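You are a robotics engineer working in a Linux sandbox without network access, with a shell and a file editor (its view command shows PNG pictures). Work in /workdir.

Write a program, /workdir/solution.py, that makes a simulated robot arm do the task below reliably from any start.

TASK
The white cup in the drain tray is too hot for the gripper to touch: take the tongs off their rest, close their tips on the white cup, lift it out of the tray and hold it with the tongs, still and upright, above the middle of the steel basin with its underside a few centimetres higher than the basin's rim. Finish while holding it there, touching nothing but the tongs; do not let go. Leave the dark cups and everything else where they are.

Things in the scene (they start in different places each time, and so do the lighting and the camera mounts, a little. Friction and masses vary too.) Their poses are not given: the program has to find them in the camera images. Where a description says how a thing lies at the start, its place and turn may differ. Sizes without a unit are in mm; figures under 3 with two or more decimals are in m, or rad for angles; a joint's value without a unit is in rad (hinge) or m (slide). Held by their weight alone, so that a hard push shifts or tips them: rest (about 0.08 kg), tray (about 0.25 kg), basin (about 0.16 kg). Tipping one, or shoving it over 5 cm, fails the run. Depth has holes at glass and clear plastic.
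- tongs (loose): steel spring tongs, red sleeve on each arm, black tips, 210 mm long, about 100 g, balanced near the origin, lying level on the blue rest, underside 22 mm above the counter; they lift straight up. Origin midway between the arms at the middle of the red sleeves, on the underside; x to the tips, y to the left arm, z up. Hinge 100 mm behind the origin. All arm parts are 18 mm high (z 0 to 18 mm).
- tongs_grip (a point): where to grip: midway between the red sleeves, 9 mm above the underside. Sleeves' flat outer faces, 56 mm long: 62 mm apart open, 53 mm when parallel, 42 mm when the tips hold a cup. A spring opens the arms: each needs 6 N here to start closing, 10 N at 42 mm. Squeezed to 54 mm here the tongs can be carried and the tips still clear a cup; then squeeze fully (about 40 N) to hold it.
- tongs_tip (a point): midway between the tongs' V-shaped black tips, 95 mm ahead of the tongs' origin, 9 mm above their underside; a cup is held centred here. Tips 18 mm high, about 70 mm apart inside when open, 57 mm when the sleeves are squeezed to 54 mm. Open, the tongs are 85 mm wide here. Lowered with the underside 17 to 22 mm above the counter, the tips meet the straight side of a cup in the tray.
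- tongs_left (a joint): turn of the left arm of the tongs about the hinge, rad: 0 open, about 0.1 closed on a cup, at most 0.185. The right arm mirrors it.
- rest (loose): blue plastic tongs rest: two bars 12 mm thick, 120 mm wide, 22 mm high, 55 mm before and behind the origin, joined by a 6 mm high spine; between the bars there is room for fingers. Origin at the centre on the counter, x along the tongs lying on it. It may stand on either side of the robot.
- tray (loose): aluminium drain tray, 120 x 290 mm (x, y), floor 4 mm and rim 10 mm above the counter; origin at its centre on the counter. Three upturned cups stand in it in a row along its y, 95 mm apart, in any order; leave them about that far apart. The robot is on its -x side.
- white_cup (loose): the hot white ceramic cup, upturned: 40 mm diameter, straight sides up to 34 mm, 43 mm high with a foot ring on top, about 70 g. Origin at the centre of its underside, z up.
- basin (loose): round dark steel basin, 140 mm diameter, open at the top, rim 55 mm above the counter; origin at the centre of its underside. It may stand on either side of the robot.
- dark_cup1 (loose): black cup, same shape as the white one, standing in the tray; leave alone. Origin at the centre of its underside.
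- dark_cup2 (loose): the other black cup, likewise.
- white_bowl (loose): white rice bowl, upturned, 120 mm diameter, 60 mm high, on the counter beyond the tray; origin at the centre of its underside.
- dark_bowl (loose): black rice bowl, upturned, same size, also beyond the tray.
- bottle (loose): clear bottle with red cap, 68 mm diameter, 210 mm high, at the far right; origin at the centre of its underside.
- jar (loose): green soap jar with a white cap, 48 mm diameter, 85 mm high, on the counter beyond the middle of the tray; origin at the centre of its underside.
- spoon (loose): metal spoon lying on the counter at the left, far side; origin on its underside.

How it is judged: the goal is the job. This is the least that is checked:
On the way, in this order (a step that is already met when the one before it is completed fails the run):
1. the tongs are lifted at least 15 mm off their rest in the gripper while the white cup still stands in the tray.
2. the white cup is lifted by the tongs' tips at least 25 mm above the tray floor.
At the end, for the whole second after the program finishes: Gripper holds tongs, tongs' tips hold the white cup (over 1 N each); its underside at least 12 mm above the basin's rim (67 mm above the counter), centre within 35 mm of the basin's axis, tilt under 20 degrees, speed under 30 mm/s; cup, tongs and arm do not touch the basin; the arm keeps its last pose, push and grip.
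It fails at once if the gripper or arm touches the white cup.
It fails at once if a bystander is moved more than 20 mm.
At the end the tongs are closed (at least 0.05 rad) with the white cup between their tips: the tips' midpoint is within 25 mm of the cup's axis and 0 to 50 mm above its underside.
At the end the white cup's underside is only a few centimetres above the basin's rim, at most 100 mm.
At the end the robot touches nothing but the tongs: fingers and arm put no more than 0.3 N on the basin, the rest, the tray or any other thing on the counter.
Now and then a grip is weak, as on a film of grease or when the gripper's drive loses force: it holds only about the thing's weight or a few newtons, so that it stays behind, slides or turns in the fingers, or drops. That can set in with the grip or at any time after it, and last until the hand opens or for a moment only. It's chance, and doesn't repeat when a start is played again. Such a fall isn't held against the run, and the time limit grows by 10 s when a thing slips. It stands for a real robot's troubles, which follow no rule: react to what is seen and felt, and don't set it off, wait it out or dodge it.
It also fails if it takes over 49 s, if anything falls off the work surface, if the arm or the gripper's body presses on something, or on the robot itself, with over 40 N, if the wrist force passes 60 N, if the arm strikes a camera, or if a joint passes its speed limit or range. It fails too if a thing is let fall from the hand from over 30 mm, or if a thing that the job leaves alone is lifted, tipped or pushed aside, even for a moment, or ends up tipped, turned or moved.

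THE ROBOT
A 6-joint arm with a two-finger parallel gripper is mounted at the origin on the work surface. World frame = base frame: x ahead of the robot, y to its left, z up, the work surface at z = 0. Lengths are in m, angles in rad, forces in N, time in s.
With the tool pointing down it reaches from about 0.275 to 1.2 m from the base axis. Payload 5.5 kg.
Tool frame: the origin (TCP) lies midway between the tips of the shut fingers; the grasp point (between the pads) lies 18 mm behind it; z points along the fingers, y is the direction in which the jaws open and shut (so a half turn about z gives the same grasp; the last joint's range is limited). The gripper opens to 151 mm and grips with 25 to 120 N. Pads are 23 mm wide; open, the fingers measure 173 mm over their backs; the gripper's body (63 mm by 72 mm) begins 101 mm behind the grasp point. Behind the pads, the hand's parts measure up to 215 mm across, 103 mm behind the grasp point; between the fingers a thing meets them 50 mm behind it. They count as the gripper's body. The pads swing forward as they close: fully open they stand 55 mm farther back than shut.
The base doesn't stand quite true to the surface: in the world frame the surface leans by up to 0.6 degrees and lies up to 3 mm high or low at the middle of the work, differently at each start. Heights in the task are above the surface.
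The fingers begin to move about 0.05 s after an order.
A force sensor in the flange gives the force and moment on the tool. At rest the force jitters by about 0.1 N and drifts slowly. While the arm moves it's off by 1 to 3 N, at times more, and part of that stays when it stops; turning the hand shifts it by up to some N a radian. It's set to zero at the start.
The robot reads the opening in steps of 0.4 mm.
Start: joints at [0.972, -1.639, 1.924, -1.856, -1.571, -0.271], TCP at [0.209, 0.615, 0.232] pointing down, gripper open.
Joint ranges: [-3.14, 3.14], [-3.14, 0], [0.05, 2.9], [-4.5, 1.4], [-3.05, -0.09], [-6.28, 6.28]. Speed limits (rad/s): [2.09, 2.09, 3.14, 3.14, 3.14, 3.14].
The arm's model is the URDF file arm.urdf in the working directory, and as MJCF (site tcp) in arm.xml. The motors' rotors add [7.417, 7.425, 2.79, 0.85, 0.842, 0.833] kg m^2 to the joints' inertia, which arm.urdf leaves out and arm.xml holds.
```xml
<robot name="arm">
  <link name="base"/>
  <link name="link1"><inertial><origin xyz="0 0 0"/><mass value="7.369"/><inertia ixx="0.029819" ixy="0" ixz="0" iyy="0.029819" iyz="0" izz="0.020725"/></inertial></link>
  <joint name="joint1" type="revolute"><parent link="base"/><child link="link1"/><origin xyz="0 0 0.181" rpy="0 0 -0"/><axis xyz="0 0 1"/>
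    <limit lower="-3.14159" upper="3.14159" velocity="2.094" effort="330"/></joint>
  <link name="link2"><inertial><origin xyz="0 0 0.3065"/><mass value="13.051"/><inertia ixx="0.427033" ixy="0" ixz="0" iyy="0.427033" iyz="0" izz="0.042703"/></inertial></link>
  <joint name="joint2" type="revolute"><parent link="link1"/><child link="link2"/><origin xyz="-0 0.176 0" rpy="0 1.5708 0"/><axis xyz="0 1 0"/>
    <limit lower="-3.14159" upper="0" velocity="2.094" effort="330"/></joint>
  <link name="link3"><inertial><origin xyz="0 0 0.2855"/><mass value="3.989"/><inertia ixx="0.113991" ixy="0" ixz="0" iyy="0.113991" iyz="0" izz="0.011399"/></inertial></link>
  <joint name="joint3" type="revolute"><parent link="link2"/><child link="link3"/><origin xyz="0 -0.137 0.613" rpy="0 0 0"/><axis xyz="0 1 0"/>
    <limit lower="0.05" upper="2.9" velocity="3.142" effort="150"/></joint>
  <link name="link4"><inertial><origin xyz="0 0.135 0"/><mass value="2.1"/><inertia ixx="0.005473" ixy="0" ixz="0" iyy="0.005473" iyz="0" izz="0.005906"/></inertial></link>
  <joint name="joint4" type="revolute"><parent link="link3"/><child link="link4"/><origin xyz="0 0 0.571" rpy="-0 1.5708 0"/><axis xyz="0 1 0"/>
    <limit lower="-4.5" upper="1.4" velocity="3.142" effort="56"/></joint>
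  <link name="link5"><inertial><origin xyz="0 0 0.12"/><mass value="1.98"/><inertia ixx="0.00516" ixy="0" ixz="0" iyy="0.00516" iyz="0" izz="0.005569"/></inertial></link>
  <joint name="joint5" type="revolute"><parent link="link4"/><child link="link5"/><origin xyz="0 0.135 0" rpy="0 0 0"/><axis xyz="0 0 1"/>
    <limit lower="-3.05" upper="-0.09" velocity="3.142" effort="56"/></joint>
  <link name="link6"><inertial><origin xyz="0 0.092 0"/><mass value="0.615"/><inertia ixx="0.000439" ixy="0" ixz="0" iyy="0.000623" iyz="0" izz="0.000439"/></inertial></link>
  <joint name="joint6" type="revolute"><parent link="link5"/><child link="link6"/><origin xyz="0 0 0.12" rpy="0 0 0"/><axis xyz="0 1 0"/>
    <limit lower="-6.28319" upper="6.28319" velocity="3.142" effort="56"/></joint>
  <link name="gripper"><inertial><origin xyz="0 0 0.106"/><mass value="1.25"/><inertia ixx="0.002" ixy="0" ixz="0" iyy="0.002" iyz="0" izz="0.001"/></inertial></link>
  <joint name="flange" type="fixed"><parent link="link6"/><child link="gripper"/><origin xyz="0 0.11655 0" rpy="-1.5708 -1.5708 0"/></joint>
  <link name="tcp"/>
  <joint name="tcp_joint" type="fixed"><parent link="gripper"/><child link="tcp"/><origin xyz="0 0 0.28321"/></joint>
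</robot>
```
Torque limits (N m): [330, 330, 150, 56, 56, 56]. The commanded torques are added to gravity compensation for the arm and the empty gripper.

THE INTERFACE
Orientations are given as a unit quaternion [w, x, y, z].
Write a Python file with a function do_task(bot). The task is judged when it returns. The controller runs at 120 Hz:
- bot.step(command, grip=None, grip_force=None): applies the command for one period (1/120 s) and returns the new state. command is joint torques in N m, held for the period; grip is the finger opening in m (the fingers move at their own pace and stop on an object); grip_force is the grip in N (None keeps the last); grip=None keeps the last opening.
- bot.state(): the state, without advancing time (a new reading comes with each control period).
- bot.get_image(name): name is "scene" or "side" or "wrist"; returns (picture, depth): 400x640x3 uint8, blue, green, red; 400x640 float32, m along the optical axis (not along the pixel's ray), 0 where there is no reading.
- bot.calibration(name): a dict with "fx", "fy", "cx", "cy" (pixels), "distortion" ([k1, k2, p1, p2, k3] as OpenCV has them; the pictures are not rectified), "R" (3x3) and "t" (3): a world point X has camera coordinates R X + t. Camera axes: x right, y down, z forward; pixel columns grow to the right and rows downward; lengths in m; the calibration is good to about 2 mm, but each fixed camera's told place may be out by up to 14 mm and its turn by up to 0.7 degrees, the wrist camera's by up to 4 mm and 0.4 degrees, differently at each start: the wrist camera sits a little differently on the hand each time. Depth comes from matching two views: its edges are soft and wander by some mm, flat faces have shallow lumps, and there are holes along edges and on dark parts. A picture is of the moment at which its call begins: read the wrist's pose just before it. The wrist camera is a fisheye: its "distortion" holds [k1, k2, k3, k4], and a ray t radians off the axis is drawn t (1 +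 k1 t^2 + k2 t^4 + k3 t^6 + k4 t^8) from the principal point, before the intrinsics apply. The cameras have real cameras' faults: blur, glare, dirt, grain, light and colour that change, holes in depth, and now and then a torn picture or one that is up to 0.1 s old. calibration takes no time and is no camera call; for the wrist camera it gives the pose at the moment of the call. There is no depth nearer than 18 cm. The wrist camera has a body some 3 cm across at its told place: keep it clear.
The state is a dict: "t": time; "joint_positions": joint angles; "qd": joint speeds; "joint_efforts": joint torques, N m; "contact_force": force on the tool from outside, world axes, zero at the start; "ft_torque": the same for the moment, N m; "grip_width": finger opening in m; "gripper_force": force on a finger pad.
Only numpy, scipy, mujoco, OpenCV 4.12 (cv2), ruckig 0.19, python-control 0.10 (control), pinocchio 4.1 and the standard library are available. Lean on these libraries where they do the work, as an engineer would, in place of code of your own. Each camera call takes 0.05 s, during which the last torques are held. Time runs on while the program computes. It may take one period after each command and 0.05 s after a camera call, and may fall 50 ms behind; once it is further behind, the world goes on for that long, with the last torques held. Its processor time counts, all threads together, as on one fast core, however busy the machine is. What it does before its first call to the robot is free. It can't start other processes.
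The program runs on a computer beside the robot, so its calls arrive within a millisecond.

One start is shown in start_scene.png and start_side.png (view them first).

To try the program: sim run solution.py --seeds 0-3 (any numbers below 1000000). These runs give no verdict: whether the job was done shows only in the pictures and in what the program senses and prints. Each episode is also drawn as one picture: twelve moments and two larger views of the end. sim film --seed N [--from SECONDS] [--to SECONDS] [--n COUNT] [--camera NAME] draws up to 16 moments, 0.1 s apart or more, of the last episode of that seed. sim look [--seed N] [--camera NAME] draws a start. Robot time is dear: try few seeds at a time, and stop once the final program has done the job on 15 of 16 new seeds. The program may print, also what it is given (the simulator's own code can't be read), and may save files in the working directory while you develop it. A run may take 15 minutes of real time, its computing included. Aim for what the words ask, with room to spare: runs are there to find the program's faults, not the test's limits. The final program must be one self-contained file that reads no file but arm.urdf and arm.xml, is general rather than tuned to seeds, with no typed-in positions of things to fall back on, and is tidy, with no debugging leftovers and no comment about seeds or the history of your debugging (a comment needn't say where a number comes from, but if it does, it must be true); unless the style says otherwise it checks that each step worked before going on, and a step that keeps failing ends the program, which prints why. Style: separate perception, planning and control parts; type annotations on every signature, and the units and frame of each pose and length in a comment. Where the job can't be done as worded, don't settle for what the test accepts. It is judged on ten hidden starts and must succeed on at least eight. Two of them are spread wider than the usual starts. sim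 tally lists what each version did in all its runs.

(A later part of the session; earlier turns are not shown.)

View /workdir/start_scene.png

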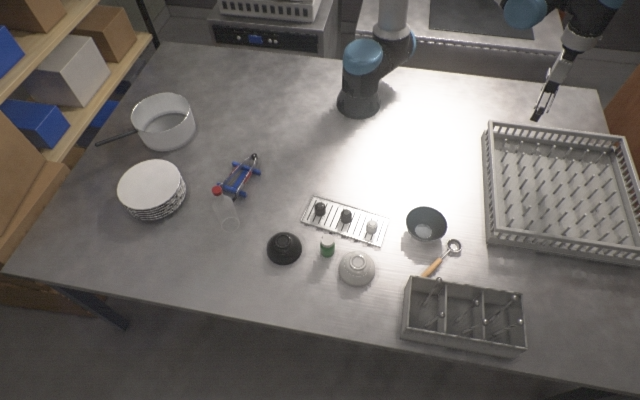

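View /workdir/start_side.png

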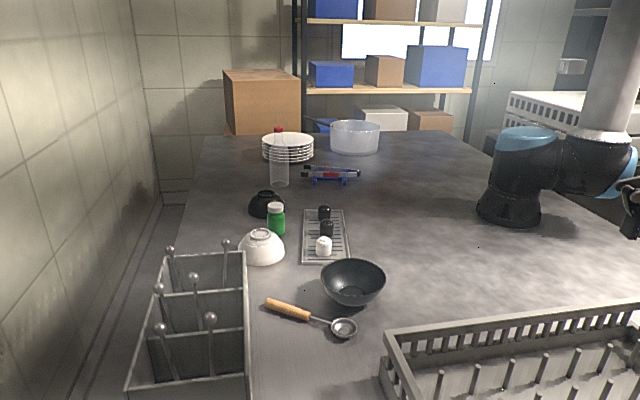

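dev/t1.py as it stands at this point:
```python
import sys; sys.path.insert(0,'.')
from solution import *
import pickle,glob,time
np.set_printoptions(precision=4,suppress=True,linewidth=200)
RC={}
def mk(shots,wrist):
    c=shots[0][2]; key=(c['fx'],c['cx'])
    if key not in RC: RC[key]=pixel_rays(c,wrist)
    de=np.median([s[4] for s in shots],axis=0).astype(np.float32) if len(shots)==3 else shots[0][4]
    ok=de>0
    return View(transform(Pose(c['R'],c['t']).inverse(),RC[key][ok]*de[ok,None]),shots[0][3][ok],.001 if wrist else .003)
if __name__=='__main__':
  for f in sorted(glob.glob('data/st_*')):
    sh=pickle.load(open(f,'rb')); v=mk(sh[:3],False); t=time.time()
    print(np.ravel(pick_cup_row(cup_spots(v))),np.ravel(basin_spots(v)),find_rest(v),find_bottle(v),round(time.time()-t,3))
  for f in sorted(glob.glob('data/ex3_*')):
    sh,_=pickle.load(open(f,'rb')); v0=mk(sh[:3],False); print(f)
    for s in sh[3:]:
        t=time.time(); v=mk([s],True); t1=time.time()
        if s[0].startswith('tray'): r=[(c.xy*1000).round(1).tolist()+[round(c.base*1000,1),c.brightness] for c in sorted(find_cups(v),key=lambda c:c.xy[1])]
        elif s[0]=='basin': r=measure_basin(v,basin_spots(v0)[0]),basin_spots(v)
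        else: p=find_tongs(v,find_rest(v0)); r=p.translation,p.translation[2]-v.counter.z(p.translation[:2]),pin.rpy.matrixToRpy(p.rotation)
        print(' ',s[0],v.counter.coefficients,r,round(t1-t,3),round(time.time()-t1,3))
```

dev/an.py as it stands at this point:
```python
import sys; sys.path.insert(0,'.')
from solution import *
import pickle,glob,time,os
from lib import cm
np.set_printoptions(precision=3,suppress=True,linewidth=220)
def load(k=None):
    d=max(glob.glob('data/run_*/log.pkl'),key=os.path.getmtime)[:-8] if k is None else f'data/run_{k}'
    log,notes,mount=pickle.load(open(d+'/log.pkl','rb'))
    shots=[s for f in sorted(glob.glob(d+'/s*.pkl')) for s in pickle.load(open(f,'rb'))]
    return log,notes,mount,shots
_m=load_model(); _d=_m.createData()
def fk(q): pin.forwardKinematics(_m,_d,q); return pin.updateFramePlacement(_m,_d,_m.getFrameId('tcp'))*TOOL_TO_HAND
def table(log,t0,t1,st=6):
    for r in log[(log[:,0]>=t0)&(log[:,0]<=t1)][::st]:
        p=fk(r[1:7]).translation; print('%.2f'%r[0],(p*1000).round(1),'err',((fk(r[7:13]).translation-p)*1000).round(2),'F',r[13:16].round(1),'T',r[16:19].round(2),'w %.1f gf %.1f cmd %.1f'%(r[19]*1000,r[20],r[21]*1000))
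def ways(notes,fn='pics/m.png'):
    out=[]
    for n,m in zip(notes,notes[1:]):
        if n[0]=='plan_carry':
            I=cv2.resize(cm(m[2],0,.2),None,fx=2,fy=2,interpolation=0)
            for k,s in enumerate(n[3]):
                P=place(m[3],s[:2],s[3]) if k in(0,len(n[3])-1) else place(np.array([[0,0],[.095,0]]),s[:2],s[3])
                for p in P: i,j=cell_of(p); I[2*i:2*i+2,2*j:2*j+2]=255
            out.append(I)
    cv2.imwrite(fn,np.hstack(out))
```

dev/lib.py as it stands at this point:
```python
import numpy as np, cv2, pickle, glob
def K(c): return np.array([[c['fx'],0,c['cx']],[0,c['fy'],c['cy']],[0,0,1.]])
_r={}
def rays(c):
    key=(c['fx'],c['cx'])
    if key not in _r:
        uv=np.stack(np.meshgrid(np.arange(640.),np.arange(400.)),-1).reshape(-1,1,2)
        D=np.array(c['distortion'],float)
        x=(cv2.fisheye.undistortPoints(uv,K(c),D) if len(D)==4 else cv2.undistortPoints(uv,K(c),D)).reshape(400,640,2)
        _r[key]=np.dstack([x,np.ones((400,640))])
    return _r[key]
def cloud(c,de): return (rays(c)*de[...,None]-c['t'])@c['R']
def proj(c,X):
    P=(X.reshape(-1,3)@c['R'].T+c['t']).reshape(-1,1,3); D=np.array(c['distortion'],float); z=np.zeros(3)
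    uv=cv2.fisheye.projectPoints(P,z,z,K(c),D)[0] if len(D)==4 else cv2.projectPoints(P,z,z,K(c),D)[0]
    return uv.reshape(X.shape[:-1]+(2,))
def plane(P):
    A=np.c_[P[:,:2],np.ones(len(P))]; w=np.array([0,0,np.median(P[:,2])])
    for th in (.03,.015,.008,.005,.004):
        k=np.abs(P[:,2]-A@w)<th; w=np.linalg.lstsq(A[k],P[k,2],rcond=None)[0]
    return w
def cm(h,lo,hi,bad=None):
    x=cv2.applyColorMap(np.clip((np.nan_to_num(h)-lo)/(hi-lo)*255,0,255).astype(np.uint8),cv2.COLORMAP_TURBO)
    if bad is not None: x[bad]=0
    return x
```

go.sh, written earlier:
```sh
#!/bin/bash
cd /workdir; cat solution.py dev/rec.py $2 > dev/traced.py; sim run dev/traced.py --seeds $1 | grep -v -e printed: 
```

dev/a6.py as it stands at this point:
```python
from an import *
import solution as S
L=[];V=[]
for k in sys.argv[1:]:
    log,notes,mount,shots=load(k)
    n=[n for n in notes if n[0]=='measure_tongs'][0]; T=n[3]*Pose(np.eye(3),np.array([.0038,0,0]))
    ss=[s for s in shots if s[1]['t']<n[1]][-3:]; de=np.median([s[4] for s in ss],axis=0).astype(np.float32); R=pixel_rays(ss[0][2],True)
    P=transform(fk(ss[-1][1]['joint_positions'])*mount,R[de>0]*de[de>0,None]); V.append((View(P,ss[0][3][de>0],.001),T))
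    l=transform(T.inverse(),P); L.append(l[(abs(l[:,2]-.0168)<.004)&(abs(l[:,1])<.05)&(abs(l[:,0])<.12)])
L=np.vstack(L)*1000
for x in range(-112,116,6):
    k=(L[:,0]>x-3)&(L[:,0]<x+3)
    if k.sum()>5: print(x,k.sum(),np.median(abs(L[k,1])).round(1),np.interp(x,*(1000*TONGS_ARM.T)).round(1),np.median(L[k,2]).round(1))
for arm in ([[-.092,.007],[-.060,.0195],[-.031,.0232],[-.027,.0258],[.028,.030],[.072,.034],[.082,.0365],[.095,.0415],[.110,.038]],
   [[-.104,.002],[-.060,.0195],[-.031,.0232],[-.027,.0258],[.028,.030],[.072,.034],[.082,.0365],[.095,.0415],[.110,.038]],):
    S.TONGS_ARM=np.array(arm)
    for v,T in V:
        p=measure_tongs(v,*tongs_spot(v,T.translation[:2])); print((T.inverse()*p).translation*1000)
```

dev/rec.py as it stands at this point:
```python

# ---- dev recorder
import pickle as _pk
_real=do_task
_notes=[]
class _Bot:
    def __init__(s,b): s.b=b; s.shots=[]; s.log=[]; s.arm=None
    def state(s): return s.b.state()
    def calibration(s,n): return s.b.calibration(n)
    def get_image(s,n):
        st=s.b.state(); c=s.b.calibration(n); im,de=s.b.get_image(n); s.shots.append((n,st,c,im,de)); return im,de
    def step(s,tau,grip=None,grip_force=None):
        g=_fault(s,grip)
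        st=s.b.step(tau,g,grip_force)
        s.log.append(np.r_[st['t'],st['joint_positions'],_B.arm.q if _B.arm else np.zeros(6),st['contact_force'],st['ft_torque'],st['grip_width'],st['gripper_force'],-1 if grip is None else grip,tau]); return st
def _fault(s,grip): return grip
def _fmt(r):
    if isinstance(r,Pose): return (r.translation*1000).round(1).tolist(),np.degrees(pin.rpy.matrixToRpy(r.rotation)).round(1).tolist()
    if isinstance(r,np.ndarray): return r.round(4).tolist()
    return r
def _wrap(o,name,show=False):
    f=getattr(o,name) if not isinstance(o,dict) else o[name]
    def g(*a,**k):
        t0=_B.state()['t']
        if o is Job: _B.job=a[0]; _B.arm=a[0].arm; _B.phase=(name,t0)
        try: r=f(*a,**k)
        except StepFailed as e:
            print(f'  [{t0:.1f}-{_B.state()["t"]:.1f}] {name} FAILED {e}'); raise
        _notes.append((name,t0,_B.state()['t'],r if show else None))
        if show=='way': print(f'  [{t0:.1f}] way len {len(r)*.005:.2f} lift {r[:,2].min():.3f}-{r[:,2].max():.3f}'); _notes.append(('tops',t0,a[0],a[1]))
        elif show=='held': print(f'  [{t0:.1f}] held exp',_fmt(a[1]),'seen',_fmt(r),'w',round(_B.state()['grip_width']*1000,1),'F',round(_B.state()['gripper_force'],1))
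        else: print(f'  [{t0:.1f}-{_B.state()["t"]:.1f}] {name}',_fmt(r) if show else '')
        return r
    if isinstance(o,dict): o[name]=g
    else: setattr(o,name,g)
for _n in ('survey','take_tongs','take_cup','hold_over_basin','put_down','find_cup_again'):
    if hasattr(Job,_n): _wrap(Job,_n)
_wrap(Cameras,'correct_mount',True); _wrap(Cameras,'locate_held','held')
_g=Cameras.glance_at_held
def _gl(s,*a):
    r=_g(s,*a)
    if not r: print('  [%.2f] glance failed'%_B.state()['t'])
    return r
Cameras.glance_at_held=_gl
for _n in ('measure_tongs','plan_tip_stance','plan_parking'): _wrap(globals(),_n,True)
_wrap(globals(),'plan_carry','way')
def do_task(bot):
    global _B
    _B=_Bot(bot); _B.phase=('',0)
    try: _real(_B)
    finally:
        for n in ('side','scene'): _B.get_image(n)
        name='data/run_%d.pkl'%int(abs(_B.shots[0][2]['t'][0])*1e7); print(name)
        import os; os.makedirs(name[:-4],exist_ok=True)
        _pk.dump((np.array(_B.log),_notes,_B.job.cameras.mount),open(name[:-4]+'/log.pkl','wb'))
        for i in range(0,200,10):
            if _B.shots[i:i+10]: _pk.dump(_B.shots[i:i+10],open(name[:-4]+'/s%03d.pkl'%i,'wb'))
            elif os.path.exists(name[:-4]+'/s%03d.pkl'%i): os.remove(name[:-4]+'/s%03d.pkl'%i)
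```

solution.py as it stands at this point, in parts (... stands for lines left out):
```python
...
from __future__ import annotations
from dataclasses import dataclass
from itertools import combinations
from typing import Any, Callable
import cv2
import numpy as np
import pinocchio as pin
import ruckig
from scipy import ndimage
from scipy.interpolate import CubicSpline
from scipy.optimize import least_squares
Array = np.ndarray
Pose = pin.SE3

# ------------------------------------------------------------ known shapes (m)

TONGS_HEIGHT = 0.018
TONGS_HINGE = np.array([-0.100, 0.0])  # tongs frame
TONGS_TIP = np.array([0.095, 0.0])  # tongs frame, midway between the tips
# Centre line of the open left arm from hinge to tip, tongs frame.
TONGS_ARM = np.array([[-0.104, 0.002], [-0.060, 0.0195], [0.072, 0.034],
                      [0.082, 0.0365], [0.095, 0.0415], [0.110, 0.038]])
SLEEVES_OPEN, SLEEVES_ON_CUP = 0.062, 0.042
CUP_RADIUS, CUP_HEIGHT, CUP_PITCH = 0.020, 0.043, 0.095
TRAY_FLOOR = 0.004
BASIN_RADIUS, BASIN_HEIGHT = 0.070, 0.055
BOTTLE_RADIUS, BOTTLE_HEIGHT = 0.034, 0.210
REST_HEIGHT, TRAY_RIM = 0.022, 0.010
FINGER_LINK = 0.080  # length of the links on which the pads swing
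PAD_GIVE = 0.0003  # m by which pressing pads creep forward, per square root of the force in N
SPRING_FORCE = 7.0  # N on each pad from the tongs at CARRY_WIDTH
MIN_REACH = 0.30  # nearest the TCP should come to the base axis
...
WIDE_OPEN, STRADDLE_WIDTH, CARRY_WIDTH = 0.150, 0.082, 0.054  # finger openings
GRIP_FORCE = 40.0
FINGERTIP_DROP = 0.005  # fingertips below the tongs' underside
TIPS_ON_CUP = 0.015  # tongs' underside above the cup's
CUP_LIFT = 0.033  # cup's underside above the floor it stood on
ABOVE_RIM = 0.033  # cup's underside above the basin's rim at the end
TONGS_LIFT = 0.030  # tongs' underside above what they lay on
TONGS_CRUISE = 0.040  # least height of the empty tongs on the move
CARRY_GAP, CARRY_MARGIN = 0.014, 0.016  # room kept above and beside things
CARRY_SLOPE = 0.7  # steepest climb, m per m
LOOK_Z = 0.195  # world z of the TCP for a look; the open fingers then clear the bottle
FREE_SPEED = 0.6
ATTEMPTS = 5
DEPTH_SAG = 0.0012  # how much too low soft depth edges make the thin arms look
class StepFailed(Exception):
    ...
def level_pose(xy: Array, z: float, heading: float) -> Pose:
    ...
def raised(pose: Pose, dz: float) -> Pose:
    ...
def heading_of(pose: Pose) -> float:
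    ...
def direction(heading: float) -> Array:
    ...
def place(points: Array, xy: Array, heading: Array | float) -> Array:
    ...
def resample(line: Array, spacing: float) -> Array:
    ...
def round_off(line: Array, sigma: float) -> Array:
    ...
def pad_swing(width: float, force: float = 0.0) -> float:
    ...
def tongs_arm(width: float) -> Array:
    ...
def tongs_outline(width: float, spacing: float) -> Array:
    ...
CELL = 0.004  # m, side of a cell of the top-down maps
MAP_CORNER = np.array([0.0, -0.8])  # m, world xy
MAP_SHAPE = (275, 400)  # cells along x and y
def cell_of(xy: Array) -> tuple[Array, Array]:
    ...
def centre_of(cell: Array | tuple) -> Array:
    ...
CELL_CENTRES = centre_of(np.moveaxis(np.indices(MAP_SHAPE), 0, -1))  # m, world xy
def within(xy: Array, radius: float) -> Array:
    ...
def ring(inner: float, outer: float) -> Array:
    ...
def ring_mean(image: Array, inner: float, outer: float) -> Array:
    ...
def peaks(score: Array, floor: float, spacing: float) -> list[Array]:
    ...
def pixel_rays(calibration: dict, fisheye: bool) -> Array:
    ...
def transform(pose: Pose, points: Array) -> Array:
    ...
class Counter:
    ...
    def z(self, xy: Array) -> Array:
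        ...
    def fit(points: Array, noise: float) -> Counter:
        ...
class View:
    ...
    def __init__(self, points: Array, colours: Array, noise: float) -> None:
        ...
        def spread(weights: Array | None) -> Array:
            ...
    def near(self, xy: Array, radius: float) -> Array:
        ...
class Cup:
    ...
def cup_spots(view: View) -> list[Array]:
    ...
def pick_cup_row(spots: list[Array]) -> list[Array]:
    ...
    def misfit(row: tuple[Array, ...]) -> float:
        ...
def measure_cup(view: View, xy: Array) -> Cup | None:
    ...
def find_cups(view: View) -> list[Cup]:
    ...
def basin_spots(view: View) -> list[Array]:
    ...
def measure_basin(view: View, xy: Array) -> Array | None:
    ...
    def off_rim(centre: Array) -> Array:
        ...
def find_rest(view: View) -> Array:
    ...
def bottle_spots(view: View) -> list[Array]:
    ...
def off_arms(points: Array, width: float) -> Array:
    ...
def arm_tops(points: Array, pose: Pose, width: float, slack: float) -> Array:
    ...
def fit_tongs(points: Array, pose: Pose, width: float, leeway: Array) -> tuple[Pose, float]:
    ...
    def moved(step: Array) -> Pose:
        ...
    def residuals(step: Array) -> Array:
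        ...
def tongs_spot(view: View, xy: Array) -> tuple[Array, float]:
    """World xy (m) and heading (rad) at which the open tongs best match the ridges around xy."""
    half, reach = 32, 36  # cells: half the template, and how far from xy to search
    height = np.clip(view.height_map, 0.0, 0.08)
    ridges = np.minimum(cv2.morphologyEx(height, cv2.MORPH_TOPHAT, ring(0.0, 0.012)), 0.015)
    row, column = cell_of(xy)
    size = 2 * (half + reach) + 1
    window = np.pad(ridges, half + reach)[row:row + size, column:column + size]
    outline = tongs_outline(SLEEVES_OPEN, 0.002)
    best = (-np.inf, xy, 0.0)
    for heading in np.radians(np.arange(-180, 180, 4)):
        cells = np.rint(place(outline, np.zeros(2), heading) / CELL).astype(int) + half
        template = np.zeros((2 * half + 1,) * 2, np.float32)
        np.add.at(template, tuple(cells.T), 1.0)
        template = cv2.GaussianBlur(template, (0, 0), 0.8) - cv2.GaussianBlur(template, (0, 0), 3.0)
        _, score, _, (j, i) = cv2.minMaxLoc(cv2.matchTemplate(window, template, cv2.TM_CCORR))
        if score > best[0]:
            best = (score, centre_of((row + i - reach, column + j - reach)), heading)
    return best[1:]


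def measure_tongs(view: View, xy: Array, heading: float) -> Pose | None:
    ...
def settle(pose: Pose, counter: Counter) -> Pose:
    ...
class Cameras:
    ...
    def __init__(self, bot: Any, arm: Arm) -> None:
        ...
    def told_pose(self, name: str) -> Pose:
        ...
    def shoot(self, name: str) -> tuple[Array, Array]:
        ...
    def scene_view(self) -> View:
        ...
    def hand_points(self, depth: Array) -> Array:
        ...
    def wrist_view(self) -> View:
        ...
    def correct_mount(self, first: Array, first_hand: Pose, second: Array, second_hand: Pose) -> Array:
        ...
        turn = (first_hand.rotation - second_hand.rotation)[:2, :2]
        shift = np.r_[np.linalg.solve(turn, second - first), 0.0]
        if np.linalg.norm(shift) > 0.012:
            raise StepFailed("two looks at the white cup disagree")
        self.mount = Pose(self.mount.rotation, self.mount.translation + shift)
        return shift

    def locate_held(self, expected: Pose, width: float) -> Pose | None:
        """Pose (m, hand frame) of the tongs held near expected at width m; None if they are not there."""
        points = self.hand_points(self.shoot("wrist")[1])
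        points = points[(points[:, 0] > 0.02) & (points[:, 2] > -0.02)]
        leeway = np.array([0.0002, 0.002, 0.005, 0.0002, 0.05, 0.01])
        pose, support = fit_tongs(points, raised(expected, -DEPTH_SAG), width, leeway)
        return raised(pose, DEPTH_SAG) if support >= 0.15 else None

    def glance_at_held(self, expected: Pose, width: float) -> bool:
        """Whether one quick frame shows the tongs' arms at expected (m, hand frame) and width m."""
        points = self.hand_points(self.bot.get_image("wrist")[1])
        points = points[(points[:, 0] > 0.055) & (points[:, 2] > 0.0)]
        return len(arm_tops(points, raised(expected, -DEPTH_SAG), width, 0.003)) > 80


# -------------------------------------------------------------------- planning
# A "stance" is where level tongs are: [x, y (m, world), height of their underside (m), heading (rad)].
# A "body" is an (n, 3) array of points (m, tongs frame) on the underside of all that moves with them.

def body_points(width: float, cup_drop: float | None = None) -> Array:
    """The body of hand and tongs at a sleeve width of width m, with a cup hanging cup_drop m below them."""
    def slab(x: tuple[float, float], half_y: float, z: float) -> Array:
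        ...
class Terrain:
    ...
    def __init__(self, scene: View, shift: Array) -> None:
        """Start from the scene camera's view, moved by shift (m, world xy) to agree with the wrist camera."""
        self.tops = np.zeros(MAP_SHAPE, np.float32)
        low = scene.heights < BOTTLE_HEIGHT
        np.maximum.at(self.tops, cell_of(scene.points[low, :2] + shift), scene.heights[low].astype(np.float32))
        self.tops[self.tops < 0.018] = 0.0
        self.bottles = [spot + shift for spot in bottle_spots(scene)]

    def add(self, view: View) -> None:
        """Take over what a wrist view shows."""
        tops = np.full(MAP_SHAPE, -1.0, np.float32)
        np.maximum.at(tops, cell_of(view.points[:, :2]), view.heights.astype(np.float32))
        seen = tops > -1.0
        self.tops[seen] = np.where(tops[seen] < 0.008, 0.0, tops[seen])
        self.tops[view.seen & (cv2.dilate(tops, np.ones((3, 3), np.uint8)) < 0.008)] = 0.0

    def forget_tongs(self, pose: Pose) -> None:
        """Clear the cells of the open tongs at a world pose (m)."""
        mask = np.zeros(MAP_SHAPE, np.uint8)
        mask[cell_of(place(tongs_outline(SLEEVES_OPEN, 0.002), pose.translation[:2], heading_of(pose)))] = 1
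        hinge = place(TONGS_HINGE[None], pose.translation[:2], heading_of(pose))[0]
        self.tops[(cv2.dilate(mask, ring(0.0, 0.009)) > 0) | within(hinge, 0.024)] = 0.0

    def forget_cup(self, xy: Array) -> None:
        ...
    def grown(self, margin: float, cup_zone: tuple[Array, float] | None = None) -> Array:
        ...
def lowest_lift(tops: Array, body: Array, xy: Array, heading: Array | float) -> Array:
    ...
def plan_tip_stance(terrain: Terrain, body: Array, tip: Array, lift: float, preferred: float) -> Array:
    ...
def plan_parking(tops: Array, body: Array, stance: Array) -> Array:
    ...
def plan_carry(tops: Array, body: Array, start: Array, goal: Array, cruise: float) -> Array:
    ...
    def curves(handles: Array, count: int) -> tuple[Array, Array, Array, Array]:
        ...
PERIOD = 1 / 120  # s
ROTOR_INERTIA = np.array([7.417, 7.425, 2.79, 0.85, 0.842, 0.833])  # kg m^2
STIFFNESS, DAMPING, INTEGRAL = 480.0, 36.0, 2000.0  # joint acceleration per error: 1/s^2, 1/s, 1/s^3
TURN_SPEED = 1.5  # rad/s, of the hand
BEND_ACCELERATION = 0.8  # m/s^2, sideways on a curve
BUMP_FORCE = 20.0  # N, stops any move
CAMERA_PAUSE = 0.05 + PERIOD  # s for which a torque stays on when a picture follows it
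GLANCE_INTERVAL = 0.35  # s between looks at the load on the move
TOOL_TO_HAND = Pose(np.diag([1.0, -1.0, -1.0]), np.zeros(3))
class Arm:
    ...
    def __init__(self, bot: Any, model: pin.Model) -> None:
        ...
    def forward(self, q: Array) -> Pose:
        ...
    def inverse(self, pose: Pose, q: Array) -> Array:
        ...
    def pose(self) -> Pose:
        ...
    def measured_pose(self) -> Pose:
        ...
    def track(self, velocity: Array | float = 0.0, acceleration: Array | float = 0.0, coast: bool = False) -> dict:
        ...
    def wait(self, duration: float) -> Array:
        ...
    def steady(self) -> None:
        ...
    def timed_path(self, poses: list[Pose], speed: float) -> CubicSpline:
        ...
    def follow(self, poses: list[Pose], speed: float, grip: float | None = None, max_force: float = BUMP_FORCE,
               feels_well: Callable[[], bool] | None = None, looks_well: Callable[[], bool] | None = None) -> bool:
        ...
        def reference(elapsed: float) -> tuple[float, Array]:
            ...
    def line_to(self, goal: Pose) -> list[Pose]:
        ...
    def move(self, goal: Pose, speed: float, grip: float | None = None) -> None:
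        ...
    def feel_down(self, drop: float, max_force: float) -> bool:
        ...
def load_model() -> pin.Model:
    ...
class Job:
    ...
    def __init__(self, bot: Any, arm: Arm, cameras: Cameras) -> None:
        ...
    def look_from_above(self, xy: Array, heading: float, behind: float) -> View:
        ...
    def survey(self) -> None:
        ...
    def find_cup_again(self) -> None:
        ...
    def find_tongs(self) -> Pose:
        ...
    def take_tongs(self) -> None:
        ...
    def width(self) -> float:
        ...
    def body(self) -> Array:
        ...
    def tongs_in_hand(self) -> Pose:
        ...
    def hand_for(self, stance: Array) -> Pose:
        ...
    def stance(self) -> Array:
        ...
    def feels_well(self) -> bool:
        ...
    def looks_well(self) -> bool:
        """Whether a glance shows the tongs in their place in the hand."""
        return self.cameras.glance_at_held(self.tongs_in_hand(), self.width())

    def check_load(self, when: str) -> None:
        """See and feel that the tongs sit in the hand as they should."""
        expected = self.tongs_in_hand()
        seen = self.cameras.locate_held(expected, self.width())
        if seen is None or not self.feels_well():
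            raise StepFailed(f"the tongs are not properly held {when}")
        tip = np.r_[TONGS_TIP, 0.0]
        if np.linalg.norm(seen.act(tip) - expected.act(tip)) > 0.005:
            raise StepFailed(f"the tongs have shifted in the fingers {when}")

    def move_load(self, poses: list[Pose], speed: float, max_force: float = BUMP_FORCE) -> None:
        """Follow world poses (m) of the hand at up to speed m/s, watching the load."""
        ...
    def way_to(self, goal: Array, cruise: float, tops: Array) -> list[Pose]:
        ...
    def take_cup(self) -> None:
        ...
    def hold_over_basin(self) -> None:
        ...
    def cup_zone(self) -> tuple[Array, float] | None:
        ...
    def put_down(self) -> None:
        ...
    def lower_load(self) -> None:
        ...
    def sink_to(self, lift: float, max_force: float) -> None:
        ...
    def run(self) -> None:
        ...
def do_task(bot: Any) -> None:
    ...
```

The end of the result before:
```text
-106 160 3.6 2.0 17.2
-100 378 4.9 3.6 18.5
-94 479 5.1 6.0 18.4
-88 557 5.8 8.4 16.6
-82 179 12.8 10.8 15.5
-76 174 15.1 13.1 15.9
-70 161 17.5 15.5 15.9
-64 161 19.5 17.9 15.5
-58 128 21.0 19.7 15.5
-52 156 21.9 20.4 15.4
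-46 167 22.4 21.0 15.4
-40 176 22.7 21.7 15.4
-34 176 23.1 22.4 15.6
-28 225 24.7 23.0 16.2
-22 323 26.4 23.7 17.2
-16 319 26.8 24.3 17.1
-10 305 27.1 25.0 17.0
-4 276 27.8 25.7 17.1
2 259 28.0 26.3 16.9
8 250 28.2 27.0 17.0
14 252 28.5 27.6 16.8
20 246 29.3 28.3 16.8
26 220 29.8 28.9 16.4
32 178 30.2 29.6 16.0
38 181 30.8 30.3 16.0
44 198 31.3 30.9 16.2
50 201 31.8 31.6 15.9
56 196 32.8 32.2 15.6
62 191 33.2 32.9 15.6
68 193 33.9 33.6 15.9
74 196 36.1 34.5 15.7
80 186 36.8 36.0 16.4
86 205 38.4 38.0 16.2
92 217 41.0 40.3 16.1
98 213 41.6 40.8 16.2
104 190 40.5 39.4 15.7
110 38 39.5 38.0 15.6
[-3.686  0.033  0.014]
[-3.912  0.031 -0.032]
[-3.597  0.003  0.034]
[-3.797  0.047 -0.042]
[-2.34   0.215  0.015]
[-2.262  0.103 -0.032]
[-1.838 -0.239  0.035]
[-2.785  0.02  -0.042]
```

```bash
cd /workdir; python3 - <<'EOF'
s=open('dev/a6.py').read()
i=s.index('for x in range'); 
s=s[:i]+'''
for arm in ([[-.103,.003],[-.061,.021],[-.032,.0233],[-.025,.0262],[.028,.0298],[.070,.034],[.083,.0373],[.095,.042],[.110,.039]],
 [[-.108,.003],[-.090,.007],[-.080,.0137],[-.061,.021],[-.032,.0233],[-.025,.0262],[.028,.0298],[.070,.034],[.083,.0373],[.095,.042],[.110,.039]],):
    S.TONGS_ARM=np.array(arm)
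    for v,T in V:
        p=measure_tongs(v,*tongs_spot(v,T.translation[:2])); print((T.inverse()*p).translation*1000)
from t1 import mk
for f in sorted(glob.glob('data/ex3_*')):
    sh,_=pickle.load(open(f,'rb')); r=find_rest(mk(sh[:3],False))
    for x in sh[-4:]:
        v=mk([x],True); print(x[0],measure_tongs(v,*tongs_spot(v,r)).translation*1000)
'''
open('dev/a6.py','w').write(s)
EOF
python3 dev/a6.py 1549754 1999181 1781781 2023462
```

```text
[-0.806  0.392  0.015]
[-0.972  0.131 -0.031]
[-0.465 -0.006  0.035]
[-1.062  0.193 -0.041]
[-0.314  0.175  0.014]
[-0.665  0.025 -0.032]
[ 0.1   -0.068  0.035]
[-0.517  0.026 -0.043]
tongsA [ 459.6461 -242.9602   23.1057]
tongsA [ 459.2904 -242.6308   23.1001]
tongsB [ 459.5115 -243.3015   23.3184]
tongsB [ 459.0469 -243.2287   23.3101]
tongsA [ 461.7016 -362.3879   30.512 ]
tongsA [ 461.7808 -361.9941   30.5143]
tongsB [ 461.2298 -362.8441   29.956 ]
tongsB [ 461.476  -362.7753   29.9441]
tongsA [472.3236 393.5332  22.0795]
tongsA [472.9414 393.6253  22.0909]
tongsB [473.2674 392.6418  22.1342]
tongsB [472.5566 392.7006  22.1028]
tongsA [493.1213 307.4763  23.7332]
tongsA [492.551  307.9703  23.7538]
tongsB [493.563  307.692   23.5016]
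tongsB [493.7794 307.5386  23.5466]
```

```bash
cd /workdir; cat > dev/ed.py <<'EOF'
class Ed:
    def __init__(s,f='solution.py'): s.f=f; s.s=open(f).read()
    def rep(s,a,b,n=1):
        assert a in s.s,a
        s.s=s.s.replace(a,b) if n==0 else s.s.replace(a,b,n)
    def between(s,a,b,new):
        i=s.s.index(a); j=s.s.index(b,i); s.s=s.s[:i]+new+s.s[j:]
    def save(s): open(s.f,'w').write(s.s)
EOF
python3 - <<'EOF'
import sys; sys.path.insert(0,'dev')
from ed import Ed
e=Ed()
e.between("# Centre line of the open left arm","SLEEVES_OPEN,",'''# Centre line of the open left arm's upper edge, with hinge and sleeve, in the tongs frame.
TONGS_ARM = np.array([[-0.108, 0.003], [-0.090, 0.007], [-0.080, 0.0137], [-0.061, 0.021],
                      [-0.032, 0.0233], [-0.025, 0.0262], [0.028, 0.0298], [0.070, 0.034],
                      [0.083, 0.0373], [0.095, 0.042], [0.110, 0.039]])
''')
e.between('''        self.bottles = [spot''','    def forget_tongs','''        self.bottles = [spot + shift for spot in bottle_spots(scene)]
        self.seen_closely = np.zeros(MAP_SHAPE, bool)

    def add(self, view: View) -> None:
        """Add what a wrist view shows; it replaces the scene camera's coarser heights."""
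        self.tops[view.seen & ~self.seen_closely] = 0.0
        self.seen_closely |= view.seen
        things = view.heights > 0.008
        np.maximum.at(self.tops, cell_of(view.points[things, :2]), view.heights[things].astype(np.float32))

''')
e.between("    def locate_held","# -------------------------------------------------------------------- planning",'''    def load_points(self, quick: bool = False) -> Array:
        """Points (m, hand frame) ahead of the fingers, where the load is; quick takes just one frame."""
        points = self.hand_points((self.bot.get_image("wrist") if quick else self.shoot("wrist"))[1])
        return points[(points[:, 0] > 0.02) & (np.abs(points[:, 1]) < 0.06)]


def locate_held(points: Array, expected: Pose, width: float) -> Pose | None:
    """Pose of the tongs held near expected at width m, among points; all in m, hand frame. None if not there."""
    leeway = np.array([0.0002, 0.002, 0.005, 0.0002, 0.05, 0.01])
    pose, support = fit_tongs(points, raised(expected, -DEPTH_SAG), width, leeway)
    return raised(pose, DEPTH_SAG) if support >= 0.15 else None


def arms_in_place(points: Array, expected: Pose, width: float) -> bool:
    """Whether points show the front of the arms of tongs at expected and width m; all in m, hand frame."""
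    return len(arm_tops(points[points[:, 0] > 0.055], raised(expected, -DEPTH_SAG), width, 0.003)) > 80


def cup_in_tips(points: Array, tongs: Pose) -> bool:
    """Whether the cup blocks the view down between the tips; points and tongs in m, hand frame."""
    local = transform(tongs.inverse(), points)
    between = np.linalg.norm(local[:, :2] - TONGS_TIP, axis=1) < CUP_RADIUS / 2
    return np.count_nonzero(between & (local[:, 2] < TONGS_HEIGHT)) < 60


''')
e.rep("return self.cameras.glance_at_held(self.tongs_in_hand(), self.width())","return arms_in_place(self.cameras.load_points(quick=True), self.tongs_in_hand(), self.width())")
e.rep('''        expected = self.tongs_in_hand()
        seen = self.cameras.locate_held(expected, self.width())
''','''        expected, points = self.tongs_in_hand(), self.cameras.load_points()
        seen = locate_held(points, expected, self.width())
''')
e.rep('''shifted in the fingers {when}")
''','''shifted in the fingers {when}")
        if self.cup_width is not None and not cup_in_tips(points, seen):
            raise StepFailed(f"the cup is not seen in the tips {when}")
''')
e.rep('"""See and feel that the tongs sit in the hand as they should."""','"""See and feel that the tongs sit in the hand, and the cup in the tips, as they should."""')
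e.save()
r=Ed('dev/rec.py')
r.rep("_wrap(Cameras,'locate_held','held')","_wrap(globals(),'locate_held','held')")
r.between("_g=Cameras.glance","for _n in ('measure_tongs'","""_g=Job.looks_well
def _gl(s):
    r=_g(s)
    if not r: print('  [%.2f] glance failed'%_B.state()['t'])
    return r
Job.looks_well=_gl
""")
r.rep("'put_down',","'put_down','lower_load',")
r.save()
EOF
dev/go.sh 7-14 | tee data/out.txt | grep -v -e "held exp" -e " survey" -e plan_tip -e "way len" -e drawn; grep "held exp" data/out.txt | sed 's/.*seen//' | awk 'NR%5==0'
```

```text
seed 7: ran (25.33 s, 0.18 s of it while the program computed)
  peaks (forces smoothed over 0.04 s; joint_speed as a share of its limit): {'wrist_N': 5.18, 'joint_speed': 0.7}
      [6.4-6.4] correct_mount [-0.0001, -0.004, 0.0]
      [8.5-8.5] measure_tongs ([533.8, 326.7, 30.1], [0.0, 0.0, -11.4])
      [6.4-13.8] take_tongs 
      [13.8-20.4] take_cup 
      [20.4-23.9] hold_over_basin 
    data/run_1525057.pkl
seed 8: ran (23.56 s, 0.18 s of it while the program computed)
  peaks (forces smoothed over 0.04 s; joint_speed as a share of its limit): {'wrist_N': 5.35, 'joint_speed': 0.7}
      [6.0-6.0] correct_mount [0.0004, -0.001, 0.0]
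      [8.1-8.2] measure_tongs ([430.3, -306.5, 24.6], [0.0, 0.3, 6.7])
      [6.0-13.3] take_tongs 
      [13.3-20.1] take_cup 
      [20.1-22.2] hold_over_basin 
    data/run_2057179.pkl
seed 9: ran (23.99 s, 0.18 s of it while the program computed)
  peaks (forces smoothed over 0.04 s; joint_speed as a share of its limit): {'wrist_N': 5.24, 'joint_speed': 0.7}
      [6.0-6.0] correct_mount [-0.0036, 0.0003, 0.0]
      [8.0-8.1] measure_tongs ([443.9, 415.0, 24.0], [0.0, 0.1, 5.1])
      [6.0-13.2] take_tongs 
      [13.2-19.0] take_cup 
      [19.0-22.6] hold_over_basin 
    data/run_1315588.pkl
seed 10: ran (23.97 s, 0.29 s of it while the program computed)
  peaks (forces smoothed over 0.04 s; joint_speed as a share of its limit): {'wrist_N': 5.06, 'joint_speed': 0.69}
      [6.3-6.3] correct_mount [0.0015, -0.0047, 0.0]
      [8.3-8.4] measure_tongs ([453.4, -259.1, 23.1], [0.0, 0.4, -11.2])
      [6.3-13.7] take_tongs 
      [13.7-19.7] take_cup 
      [19.7-22.5] hold_over_basin 
    data/run_1909407.pkl
seed 11: ran (23.48 s, 0.17 s of it while the program computed)
  peaks (forces smoothed over 0.04 s; joint_speed as a share of its limit): {'wrist_N': 4.92, 'joint_speed': 0.7}
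      [6.2-6.2] correct_mount [0.0015, 0.0002, 0.0]
      [8.0-8.1] measure_tongs ([500.7, -328.1, 22.4], [0.0, -0.3, -14.6])
      [6.2-13.4] take_tongs 
      [13.4-18.5] take_cup 
      [18.5-22.1] hold_over_basin 
    data/run_1602475.pkl
seed 12: ran (22.38 s, 0.13 s of it while the program computed)
  peaks (forces smoothed over 0.04 s; joint_speed as a share of its limit): {'wrist_N': 3.67, 'joint_speed': 0.7}
      [5.9-5.9] correct_mount [-0.0026, -0.0022, 0.0]
      [7.8-7.9] measure_tongs ([558.8, 296.2, 25.1], [0.0, -0.4, -14.9])
      [5.9-13.2] take_tongs 
      [13.2-18.9] take_cup 
      [18.9-21.0] hold_over_basin 
    data/run_1594358.pkl
seed 13: ran (22.98 s, 0.13 s of it while the program computed)
  peaks (forces smoothed over 0.04 s; joint_speed as a share of its limit): {'wrist_N': 4.98, 'joint_speed': 0.69}
      [6.1-6.1] correct_mount [-0.0023, 0.001, 0.0]
      [8.0-8.1] measure_tongs ([431.0, 243.2, 26.4], [0.0, 0.1, -11.9])
      [6.1-13.3] take_tongs 
      [13.3-18.5] take_cup 
      [18.5-21.6] hold_over_basin 
    data/run_1412510.pkl
seed 14: ran (24.03 s, 0.12 s of it while the program computed)
  peaks (forces smoothed over 0.04 s; joint_speed as a share of its limit): {'wrist_N': 4.33, 'joint_speed': 0.69}
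      [6.1-6.1] correct_mount [0.0, -0.0014, 0.0]
      [7.9-7.9] measure_tongs ([473.4, 350.9, 21.0], [0.0, -0.4, 13.6])
      [6.1-13.3] take_tongs 
      [13.3-19.4] take_cup 
      [19.4-22.6] hold_over_basin 
    data/run_1541131.pkl
8 run
 ([-0.1, -2.1, 4.2], [-0.0, -1.4, 0.0]) w 40.7 F 41.0
 ([-0.0, 1.4, 5.8], [-0.0, -0.9, 0.5]) w 40.7 F 41.0
 ([-0.0, -0.3, 4.6], [0.0, -1.4, -0.1]) w 40.7 F 41.0
 ([-0.0, -1.0, 5.6], [-0.0, -1.2, 0.2]) w 41.1 F 40.9
 ([-0.1, -0.5, 4.3], [0.0, -1.1, -0.1]) w 41.1 F 41.0
 ([-0.1, -0.6, 5.5], [-0.0, -1.0, 0.6]) w 40.7 F 41.0
 ([-0.1, -0.3, 5.8], [0.0, -0.8, -0.1]) w 41.1 F 41.0
 ([-0.9, -0.8, 6.1], [0.0, -0.7, -0.1]) w 41.1 F 41.0
```

```bash
cd /workdir; cat > dev/a7.py <<'EOF'
from an import *
ims=[]
for k in sys.argv[1:]:
    log,notes,mount,shots=load(k)
    w=[s for s in shots if s[0]=='wrist']; t=[n for n in notes if n[0]=='locate_held']
    g=lambda im:(255*(im/255.)**.6).astype(np.uint8)
    a=[s for s in w if s[1]['t']<t[-3][1]][-2]; b=w[-2]; sd=shots[-2]
    tip=fk(log[-1,1:7]).act(np.array([.095,0,0])); from lib import proj
    u,v=proj(sd[2],tip[None])[0].astype(int); P=np.pad(sd[3],((100,100),(100,100),(0,0)))
    ims.append(np.hstack([cv2.resize(g(a[3][:130,255:385]),(260,260)),g(b[3][:260,170:470]),cv2.resize(P[v+35:v+165,u+25:u+195],(340,260))]))
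    held=log[log[:,0]>t[0][1]]; c=held[held[:,0]>t[-2][1]]
    print(k,'min gf %.1f; with cup %.1f  w %.1f-%.1f'%(held[:,20].min(),c[:,20].min(),c[:,19].min()*1e3,c[:,19].max()*1e3))
if len(ims)%2: ims.append(ims[0]*0)
cv2.imwrite('pics/m.png',np.vstack([np.hstack(ims[i:i+2]) for i in range(0,len(ims),2)]))
EOF
python3 dev/a7.py $(grep -o 'run_[0-9]*' data/out.txt | cut -c5-)
```

View /workdir/pics/m.png

```text
1525057 min gf 7.2; with cup 41.0  w 40.7-40.7
2057179 min gf 7.2; with cup 40.9  w 40.7-40.7
1315588 min gf 7.1; with cup 41.0  w 40.7-40.7
1909407 min gf 7.1; with cup 40.9  w 41.1-41.1
1602475 min gf 7.1; with cup 41.0  w 41.1-41.1
1594358 min gf 7.2; with cup 41.0  w 40.7-40.7
1412510 min gf 7.1; with cup 41.0  w 41.1-41.1
1541131 min gf 7.1; with cup 41.0  w 41.1-41.1
```

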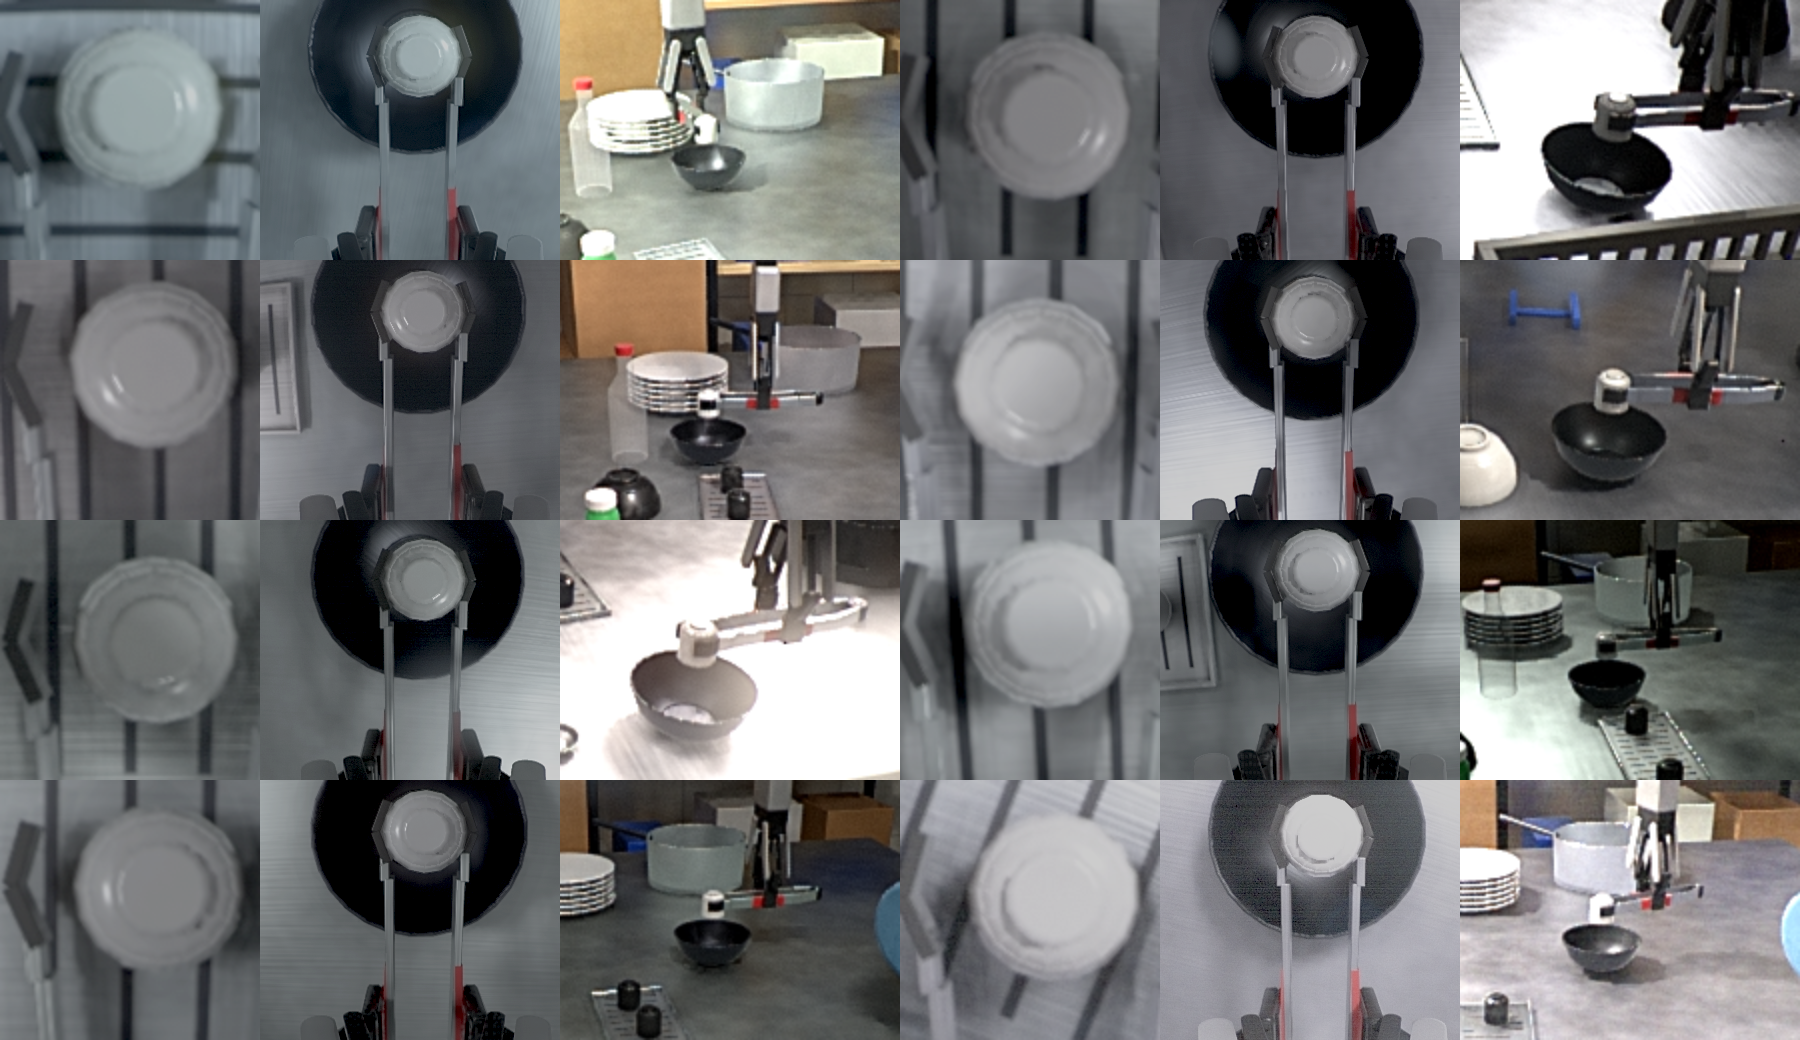

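```bash
cd /workdir; grep -e "^seed.*ran" -e plan_tip -e "way len" data/out.txt | cut -c1-90; cat > dev/a8.py <<'EOF'
from an import *
W=[]
for k in sys.argv[1:]:
    log,notes,mount,shots=load(k); ways(notes,'pics/t.png'); W.append(cv2.resize(cv2.imread('pics/t.png')[120:440,150:750],None,fx=1.5,fy=1.5,interpolation=0))
cv2.imwrite('pics/m.png',np.hstack(W))
EOF
python3 dev/a8.py 1525057 1541131
```

View /workdir/pics/m.png

```text
seed 7: ran (25.33 s, 0.18 s of it while the program computed)
      [13.8-13.8] plan_tip_stance [0.6519, -0.156, 0.019, 1.779]
      [13.8] way len 0.67 lift 0.040-0.061
      [20.4-20.4] plan_tip_stance [0.5455, -0.4684, 0.1021, 1.779]
      [20.4] way len 0.52 lift 0.052-0.224
seed 8: ran (23.56 s, 0.18 s of it while the program computed)
      [13.3-13.3] plan_tip_stance [0.4305, 0.2159, 0.019, -0.0831]
      [13.3] way len 0.64 lift 0.040-0.061
      [20.1-20.1] plan_tip_stance [0.3032, 0.3749, 0.1029, -0.0831]
      [20.1] way len 0.24 lift 0.048-0.103
seed 9: ran (23.99 s, 0.18 s of it while the program computed)
      [13.2-13.2] plan_tip_stance [0.4967, 0.0154, 0.019, -0.0867]
      [13.2] way len 0.42 lift 0.040-0.061
      [19.0-19.0] plan_tip_stance [0.5025, -0.312, 0.1043, -0.0867]
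      [19.0] way len 0.55 lift 0.048-0.104
seed 10: ran (23.97 s, 0.29 s of it while the program computed)
      [13.7-13.7] plan_tip_stance [0.6019, 0.0821, 0.019, -0.1297]
      [13.7] way len 0.47 lift 0.040-0.061
      [19.7-19.7] plan_tip_stance [0.394, 0.2302, 0.1039, -0.1297]
      [19.7] way len 0.39 lift 0.048-0.104
seed 11: ran (23.48 s, 0.17 s of it while the program computed)
      [13.4-13.4] plan_tip_stance [0.4138, -0.1627, 0.019, 0.0651]
      [13.4] way len 0.21 lift 0.049-0.061
      [18.5-18.5] plan_tip_stance [0.3392, 0.3114, 0.1041, 0.0651]
      [18.5] way len 0.54 lift 0.048-0.104
seed 12: ran (22.38 s, 0.13 s of it while the program computed)
      [13.2-13.2] plan_tip_stance [0.39, -0.0241, 0.019, -0.0732]
      [13.2] way len 0.39 lift 0.040-0.064
      [18.9-18.9] plan_tip_stance [0.4075, -0.2501, 0.1035, -0.0732]
      [18.9] way len 0.25 lift 0.052-0.104
seed 13: ran (22.98 s, 0.13 s of it while the program computed)
      [13.3-13.3] plan_tip_stance [0.4876, 0.0465, 0.019, 0.0227]
      [13.3] way len 0.23 lift 0.040-0.061
      [18.5-18.5] plan_tip_stance [0.3054, -0.2836, 0.1049, 0.0227]
      [18.5] way len 0.46 lift 0.048-0.105
seed 14: ran (24.03 s, 0.12 s of it while the program computed)
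      [13.3-13.3] plan_tip_stance [0.554, 0.0086, 0.019, 0.2537]
      [13.3] way len 0.47 lift 0.040-0.061
      [19.4-19.4] plan_tip_stance [0.3343, -0.2891, 0.1036, 0.2537]
      [19.4] way len 0.48 lift 0.048-0.104
```

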